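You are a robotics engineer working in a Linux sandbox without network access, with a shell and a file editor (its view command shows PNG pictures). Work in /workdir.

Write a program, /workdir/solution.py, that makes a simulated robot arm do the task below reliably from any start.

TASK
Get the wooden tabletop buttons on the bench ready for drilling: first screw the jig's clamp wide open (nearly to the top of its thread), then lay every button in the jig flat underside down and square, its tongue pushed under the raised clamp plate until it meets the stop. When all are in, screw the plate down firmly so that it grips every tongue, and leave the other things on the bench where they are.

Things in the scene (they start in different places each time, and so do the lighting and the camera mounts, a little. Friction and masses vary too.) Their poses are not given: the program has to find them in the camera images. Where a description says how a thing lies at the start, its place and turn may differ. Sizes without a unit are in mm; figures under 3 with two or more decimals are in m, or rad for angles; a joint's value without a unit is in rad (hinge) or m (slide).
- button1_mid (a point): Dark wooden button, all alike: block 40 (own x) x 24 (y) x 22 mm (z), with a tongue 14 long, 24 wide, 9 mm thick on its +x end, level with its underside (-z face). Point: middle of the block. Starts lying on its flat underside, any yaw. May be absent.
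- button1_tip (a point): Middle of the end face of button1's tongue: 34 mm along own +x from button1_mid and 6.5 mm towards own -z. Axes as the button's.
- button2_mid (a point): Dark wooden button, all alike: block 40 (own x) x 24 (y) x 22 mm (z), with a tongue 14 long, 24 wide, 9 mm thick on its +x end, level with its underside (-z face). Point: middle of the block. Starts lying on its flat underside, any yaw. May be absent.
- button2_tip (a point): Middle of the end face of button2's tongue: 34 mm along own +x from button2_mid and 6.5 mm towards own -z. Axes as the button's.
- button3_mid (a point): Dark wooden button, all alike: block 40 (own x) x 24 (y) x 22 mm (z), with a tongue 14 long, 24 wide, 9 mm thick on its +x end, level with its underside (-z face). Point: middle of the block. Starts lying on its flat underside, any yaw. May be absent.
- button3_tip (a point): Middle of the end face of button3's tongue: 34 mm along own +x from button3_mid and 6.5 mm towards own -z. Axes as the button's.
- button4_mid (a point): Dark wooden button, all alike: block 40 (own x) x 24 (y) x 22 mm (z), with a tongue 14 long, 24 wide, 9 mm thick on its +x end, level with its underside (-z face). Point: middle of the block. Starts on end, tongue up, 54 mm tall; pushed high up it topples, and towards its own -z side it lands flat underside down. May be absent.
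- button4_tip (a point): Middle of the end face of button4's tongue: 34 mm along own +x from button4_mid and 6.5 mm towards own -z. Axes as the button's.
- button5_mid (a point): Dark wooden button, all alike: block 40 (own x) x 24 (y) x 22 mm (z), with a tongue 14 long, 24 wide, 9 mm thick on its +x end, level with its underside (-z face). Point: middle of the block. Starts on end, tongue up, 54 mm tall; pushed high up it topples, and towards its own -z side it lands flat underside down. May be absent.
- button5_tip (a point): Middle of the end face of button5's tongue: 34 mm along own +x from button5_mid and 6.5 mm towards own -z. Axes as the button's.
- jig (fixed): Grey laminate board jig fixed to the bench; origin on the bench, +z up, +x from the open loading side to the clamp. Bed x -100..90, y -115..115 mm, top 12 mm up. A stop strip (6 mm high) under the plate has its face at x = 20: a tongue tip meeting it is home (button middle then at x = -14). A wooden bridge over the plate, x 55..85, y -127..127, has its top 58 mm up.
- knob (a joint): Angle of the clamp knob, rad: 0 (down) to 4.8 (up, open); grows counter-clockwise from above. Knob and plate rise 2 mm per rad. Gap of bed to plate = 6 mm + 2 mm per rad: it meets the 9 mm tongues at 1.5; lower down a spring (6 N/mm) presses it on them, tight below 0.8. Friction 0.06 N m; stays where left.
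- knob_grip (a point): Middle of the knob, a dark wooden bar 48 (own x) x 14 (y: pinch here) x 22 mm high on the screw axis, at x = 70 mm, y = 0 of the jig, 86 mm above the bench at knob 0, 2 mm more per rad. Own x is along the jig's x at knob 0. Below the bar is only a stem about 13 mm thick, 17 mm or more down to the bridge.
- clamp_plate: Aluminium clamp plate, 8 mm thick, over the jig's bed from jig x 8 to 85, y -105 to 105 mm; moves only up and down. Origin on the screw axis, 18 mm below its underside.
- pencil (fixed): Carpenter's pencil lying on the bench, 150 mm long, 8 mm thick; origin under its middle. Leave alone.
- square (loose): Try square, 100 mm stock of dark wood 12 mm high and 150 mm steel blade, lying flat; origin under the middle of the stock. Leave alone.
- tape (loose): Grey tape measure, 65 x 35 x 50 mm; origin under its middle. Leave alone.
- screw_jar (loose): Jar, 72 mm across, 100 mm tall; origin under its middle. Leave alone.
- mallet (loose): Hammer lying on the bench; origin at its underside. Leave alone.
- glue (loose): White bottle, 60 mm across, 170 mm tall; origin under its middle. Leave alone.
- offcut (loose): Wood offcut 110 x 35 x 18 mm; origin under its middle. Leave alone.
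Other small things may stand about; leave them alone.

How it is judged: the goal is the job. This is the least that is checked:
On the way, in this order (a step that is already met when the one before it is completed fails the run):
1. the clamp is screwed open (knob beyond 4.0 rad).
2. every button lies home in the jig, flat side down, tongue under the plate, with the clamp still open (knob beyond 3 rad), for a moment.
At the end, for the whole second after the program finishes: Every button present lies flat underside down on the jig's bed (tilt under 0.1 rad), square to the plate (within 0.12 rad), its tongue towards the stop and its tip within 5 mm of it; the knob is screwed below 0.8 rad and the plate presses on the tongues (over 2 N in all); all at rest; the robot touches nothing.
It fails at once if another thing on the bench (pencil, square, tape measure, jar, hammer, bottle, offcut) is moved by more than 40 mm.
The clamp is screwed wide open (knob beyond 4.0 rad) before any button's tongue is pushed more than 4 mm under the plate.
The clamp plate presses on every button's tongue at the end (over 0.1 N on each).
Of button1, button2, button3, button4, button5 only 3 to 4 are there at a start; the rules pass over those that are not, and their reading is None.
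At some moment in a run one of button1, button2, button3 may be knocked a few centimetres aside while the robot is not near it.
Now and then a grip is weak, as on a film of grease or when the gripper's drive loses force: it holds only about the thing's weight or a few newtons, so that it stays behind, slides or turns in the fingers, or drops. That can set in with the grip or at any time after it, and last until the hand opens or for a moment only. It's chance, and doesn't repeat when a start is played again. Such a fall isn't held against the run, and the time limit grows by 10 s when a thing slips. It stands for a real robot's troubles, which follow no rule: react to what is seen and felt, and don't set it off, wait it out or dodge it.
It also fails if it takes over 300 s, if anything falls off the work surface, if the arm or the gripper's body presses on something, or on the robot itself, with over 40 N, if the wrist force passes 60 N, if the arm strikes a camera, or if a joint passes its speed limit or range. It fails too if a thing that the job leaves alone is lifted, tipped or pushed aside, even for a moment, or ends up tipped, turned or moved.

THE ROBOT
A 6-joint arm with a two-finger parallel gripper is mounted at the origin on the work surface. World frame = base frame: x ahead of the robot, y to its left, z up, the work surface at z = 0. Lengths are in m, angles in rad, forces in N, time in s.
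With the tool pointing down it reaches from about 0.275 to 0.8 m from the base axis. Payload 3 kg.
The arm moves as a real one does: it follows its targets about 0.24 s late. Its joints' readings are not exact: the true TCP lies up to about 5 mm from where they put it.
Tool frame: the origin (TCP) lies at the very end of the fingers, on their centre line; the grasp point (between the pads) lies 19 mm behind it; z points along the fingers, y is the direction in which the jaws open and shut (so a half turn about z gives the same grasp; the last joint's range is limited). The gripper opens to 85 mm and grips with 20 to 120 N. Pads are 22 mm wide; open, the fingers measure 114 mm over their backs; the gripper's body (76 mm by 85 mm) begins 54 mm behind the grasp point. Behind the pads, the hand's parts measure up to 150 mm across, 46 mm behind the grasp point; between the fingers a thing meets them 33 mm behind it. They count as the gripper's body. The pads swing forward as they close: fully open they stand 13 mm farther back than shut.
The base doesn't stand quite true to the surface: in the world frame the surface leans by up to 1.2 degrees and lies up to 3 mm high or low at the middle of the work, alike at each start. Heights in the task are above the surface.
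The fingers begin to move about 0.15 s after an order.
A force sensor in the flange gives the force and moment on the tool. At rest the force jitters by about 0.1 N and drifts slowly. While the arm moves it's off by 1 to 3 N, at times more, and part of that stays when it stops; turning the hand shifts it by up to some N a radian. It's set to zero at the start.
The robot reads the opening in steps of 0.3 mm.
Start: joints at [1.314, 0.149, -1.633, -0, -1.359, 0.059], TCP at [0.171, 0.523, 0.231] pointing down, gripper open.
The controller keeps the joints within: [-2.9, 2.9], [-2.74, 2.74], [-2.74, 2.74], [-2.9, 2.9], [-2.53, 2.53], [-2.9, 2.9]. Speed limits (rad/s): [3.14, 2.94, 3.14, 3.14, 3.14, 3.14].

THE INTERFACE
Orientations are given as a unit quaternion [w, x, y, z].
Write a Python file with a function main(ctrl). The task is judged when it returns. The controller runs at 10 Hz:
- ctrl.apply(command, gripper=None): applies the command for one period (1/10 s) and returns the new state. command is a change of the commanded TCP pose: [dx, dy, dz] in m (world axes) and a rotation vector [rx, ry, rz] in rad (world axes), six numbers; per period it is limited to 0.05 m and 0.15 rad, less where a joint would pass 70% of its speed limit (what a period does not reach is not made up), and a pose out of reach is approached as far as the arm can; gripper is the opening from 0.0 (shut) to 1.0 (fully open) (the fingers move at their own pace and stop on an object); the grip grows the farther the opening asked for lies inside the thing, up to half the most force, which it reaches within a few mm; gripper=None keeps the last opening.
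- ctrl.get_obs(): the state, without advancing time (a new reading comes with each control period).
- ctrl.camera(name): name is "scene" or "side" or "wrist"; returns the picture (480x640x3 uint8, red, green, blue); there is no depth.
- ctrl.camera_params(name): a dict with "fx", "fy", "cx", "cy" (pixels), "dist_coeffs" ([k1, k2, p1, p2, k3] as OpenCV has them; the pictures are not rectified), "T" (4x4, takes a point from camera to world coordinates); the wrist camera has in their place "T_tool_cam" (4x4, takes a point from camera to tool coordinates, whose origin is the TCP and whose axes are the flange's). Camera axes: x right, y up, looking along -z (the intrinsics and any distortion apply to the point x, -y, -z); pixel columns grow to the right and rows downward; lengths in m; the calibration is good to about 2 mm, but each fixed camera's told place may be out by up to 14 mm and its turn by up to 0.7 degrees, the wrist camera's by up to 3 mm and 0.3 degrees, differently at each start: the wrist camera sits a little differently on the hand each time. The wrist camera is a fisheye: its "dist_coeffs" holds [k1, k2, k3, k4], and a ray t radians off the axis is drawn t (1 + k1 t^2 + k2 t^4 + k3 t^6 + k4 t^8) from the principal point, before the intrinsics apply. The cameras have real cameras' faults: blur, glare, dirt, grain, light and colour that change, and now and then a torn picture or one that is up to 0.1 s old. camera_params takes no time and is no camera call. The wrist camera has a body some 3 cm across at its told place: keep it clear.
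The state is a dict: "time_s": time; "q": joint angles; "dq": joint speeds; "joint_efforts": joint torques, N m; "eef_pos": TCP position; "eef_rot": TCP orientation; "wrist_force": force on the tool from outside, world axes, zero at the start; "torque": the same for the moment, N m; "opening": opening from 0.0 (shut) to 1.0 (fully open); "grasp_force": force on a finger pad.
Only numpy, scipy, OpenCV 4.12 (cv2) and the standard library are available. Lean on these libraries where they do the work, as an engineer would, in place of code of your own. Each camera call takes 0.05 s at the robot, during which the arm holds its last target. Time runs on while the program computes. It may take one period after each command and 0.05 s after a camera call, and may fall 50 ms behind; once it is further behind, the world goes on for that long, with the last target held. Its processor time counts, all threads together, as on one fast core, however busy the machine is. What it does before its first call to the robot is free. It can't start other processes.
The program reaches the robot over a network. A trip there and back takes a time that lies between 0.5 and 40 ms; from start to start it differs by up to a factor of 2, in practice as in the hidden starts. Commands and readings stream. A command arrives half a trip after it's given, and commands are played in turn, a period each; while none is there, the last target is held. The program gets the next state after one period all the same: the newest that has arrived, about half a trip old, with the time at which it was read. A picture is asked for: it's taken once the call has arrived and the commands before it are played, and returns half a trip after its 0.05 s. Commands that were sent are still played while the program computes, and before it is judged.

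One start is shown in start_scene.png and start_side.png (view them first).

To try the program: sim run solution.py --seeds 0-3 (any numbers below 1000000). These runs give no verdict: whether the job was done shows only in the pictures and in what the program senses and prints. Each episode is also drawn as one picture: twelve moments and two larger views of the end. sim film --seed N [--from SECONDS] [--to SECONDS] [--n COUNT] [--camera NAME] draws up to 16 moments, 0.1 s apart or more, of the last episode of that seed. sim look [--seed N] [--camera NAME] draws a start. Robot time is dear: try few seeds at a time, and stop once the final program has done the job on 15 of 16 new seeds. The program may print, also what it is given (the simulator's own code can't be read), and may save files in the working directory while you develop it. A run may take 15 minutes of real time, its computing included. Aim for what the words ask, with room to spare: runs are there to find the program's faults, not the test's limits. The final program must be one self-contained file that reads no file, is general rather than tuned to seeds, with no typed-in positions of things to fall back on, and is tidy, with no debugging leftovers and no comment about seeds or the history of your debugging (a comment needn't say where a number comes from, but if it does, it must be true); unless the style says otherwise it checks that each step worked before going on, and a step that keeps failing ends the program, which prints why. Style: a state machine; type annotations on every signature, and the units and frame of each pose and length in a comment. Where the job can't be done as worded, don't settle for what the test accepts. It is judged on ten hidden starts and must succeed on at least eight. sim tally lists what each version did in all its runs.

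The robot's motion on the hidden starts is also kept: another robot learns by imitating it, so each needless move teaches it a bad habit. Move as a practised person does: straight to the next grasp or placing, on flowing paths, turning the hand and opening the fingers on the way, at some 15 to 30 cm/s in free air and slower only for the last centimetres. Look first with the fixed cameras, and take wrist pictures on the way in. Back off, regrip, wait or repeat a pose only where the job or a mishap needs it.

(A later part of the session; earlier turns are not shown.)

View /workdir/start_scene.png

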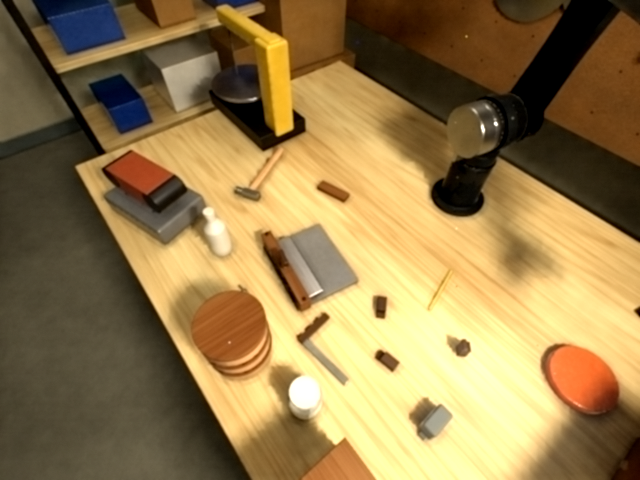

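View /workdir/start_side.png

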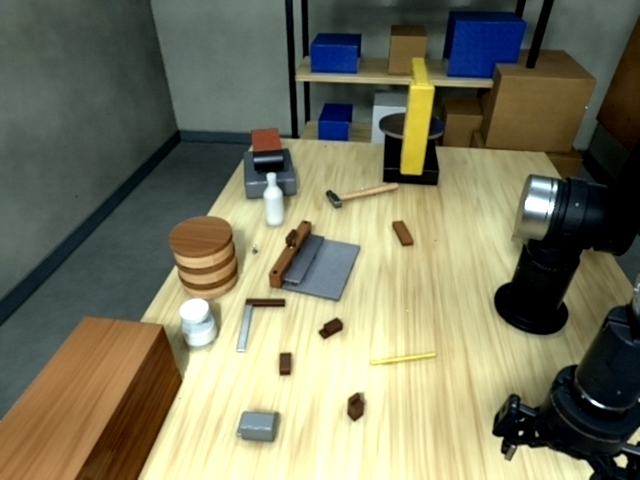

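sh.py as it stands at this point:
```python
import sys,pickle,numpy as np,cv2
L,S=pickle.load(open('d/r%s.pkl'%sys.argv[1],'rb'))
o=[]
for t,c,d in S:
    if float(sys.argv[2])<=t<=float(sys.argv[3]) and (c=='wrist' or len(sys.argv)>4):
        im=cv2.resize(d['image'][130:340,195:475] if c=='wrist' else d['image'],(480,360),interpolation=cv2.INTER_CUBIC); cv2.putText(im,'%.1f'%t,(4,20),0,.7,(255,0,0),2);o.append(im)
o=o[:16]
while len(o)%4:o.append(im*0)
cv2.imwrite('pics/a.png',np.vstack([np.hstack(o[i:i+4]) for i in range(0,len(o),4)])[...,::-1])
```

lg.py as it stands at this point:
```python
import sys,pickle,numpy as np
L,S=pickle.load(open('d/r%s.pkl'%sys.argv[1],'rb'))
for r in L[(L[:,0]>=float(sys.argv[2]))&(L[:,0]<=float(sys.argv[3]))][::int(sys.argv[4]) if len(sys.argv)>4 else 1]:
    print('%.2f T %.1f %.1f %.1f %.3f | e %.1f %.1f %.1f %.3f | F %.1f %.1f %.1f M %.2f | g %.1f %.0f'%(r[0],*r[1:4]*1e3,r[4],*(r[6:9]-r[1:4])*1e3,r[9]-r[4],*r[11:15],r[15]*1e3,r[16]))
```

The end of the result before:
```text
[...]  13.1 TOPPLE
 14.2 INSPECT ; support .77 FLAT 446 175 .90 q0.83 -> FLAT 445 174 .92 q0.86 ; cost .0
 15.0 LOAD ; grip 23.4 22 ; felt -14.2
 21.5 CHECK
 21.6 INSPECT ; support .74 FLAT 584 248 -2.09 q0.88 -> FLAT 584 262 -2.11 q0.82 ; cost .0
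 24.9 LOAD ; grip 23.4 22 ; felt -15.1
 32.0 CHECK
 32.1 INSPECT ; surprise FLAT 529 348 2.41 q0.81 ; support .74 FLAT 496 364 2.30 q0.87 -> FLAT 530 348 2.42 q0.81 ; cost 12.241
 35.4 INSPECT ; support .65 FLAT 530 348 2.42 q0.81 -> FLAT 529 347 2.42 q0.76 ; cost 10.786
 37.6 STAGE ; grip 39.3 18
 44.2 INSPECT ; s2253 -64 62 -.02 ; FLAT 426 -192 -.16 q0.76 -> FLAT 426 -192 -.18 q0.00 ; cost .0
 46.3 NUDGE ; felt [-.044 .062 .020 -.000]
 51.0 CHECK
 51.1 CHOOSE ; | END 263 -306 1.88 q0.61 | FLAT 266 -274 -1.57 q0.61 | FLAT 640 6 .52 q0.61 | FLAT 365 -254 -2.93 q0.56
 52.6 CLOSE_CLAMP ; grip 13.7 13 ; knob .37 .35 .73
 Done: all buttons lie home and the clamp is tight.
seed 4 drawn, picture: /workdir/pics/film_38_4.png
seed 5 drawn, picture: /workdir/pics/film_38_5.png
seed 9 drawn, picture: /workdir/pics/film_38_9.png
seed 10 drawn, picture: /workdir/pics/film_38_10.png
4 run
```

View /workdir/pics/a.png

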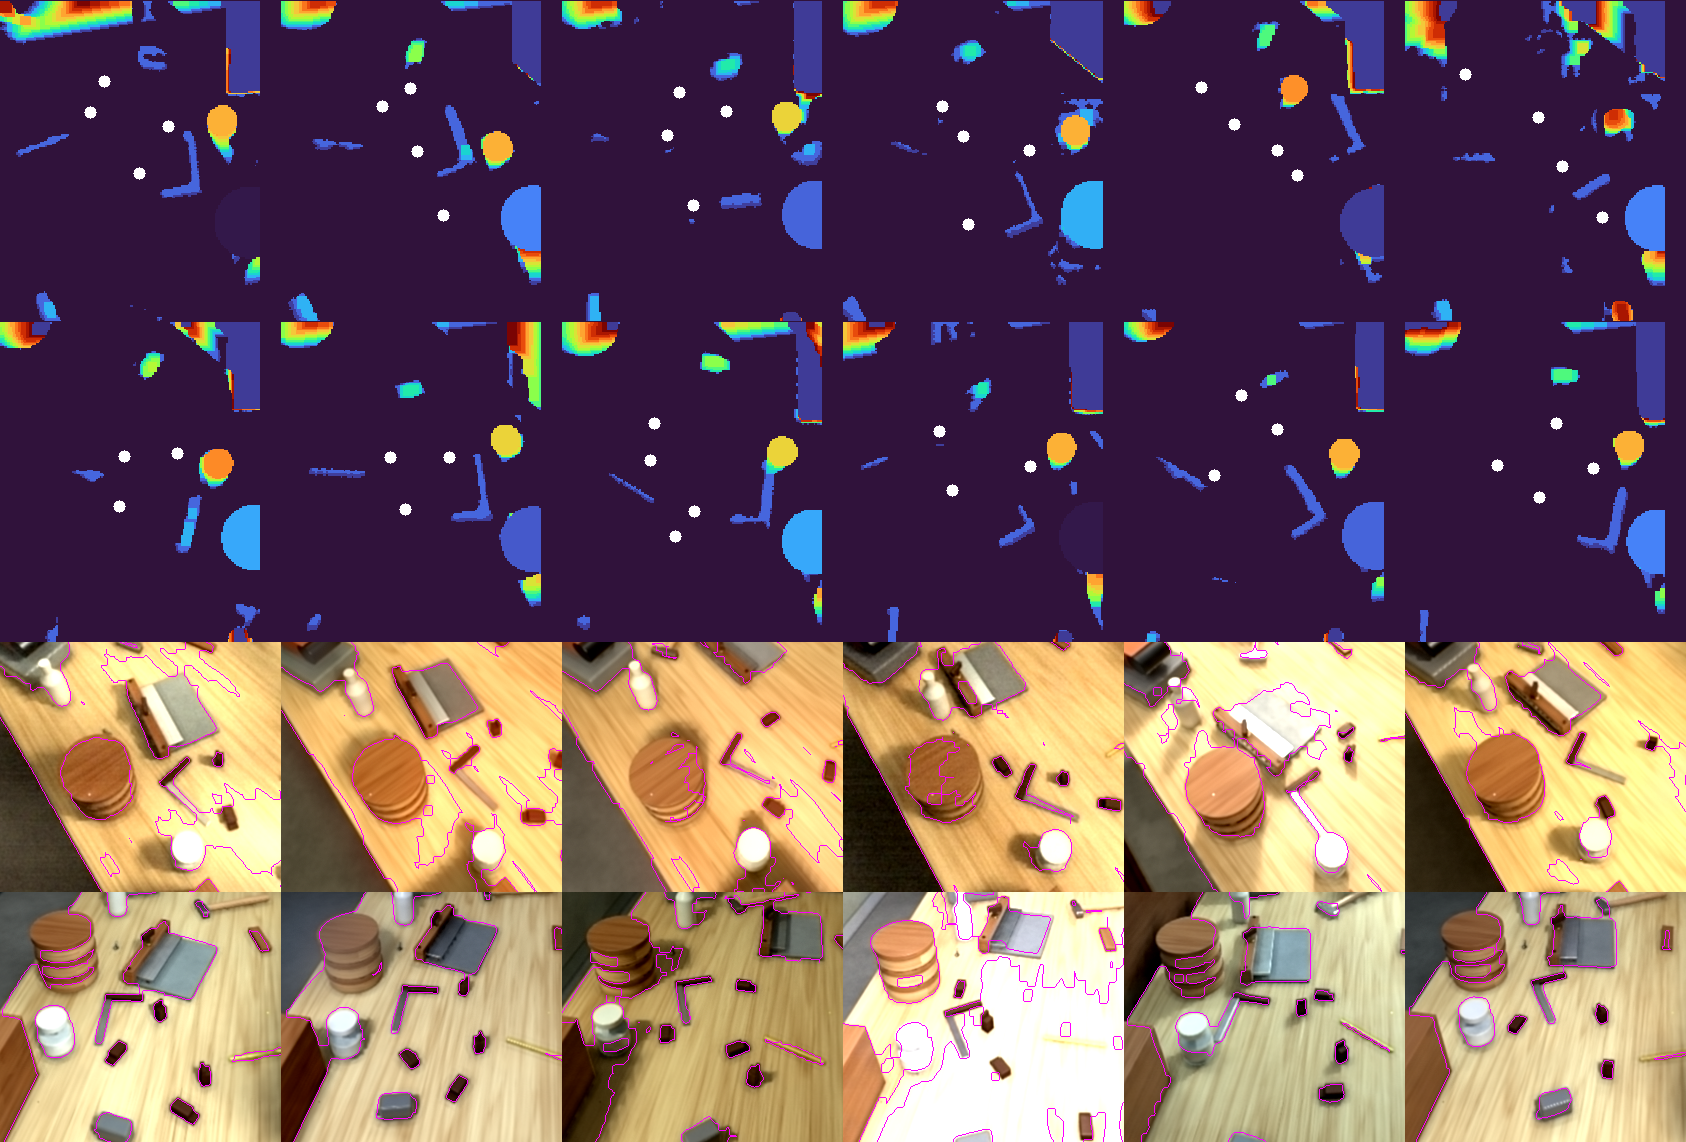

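```bash
cd /workdir; cp d/r9.pkl d/r9a.pkl; python3 sh.py 9 34 66; python3 lg.py 9 37.5 39 2
```

View /workdir/pics/a.png

```text
37.58 T 680.9 168.0 11.3 -0.261 | e -1.2 1.0 11.7 0.002 | F -3.1 -1.5 -1.0 M 0.06 | g 56.1 0
37.77 T 680.9 168.0 10.6 -0.261 | e 0.5 0.8 4.2 -0.000 | F -3.2 -1.8 -0.6 M 0.07 | g 56.1 0
37.98 T 680.9 168.0 10.6 -0.261 | e 1.0 0.9 2.2 -0.000 | F -2.1 -2.3 -0.1 M 0.06 | g 56.1 0
38.17 T 680.9 168.0 10.6 -0.261 | e 1.2 0.8 1.7 -0.000 | F -3.8 -1.6 7.6 M 0.06 | g 39.6 10
38.38 T 680.9 168.0 13.1 -0.261 | e 1.2 0.8 -0.7 -0.000 | F -3.9 -2.0 6.9 M 0.05 | g 39.3 18
38.58 T 680.9 168.0 33.0 -0.261 | e 1.2 0.8 -20.5 -0.000 | F -3.8 -1.9 6.8 M 0.07 | g 39.3 18
38.77 T 680.9 168.0 62.7 -0.261 | e -3.3 -0.6 -40.4 -0.001 | F -2.6 -2.4 -1.7 M 0.06 | g 39.3 18
38.98 T 673.2 154.4 82.5 -0.175 | e 7.0 13.4 -27.5 -0.082 | F -3.8 -1.6 -0.7 M 0.08 | g 39.3 18
```

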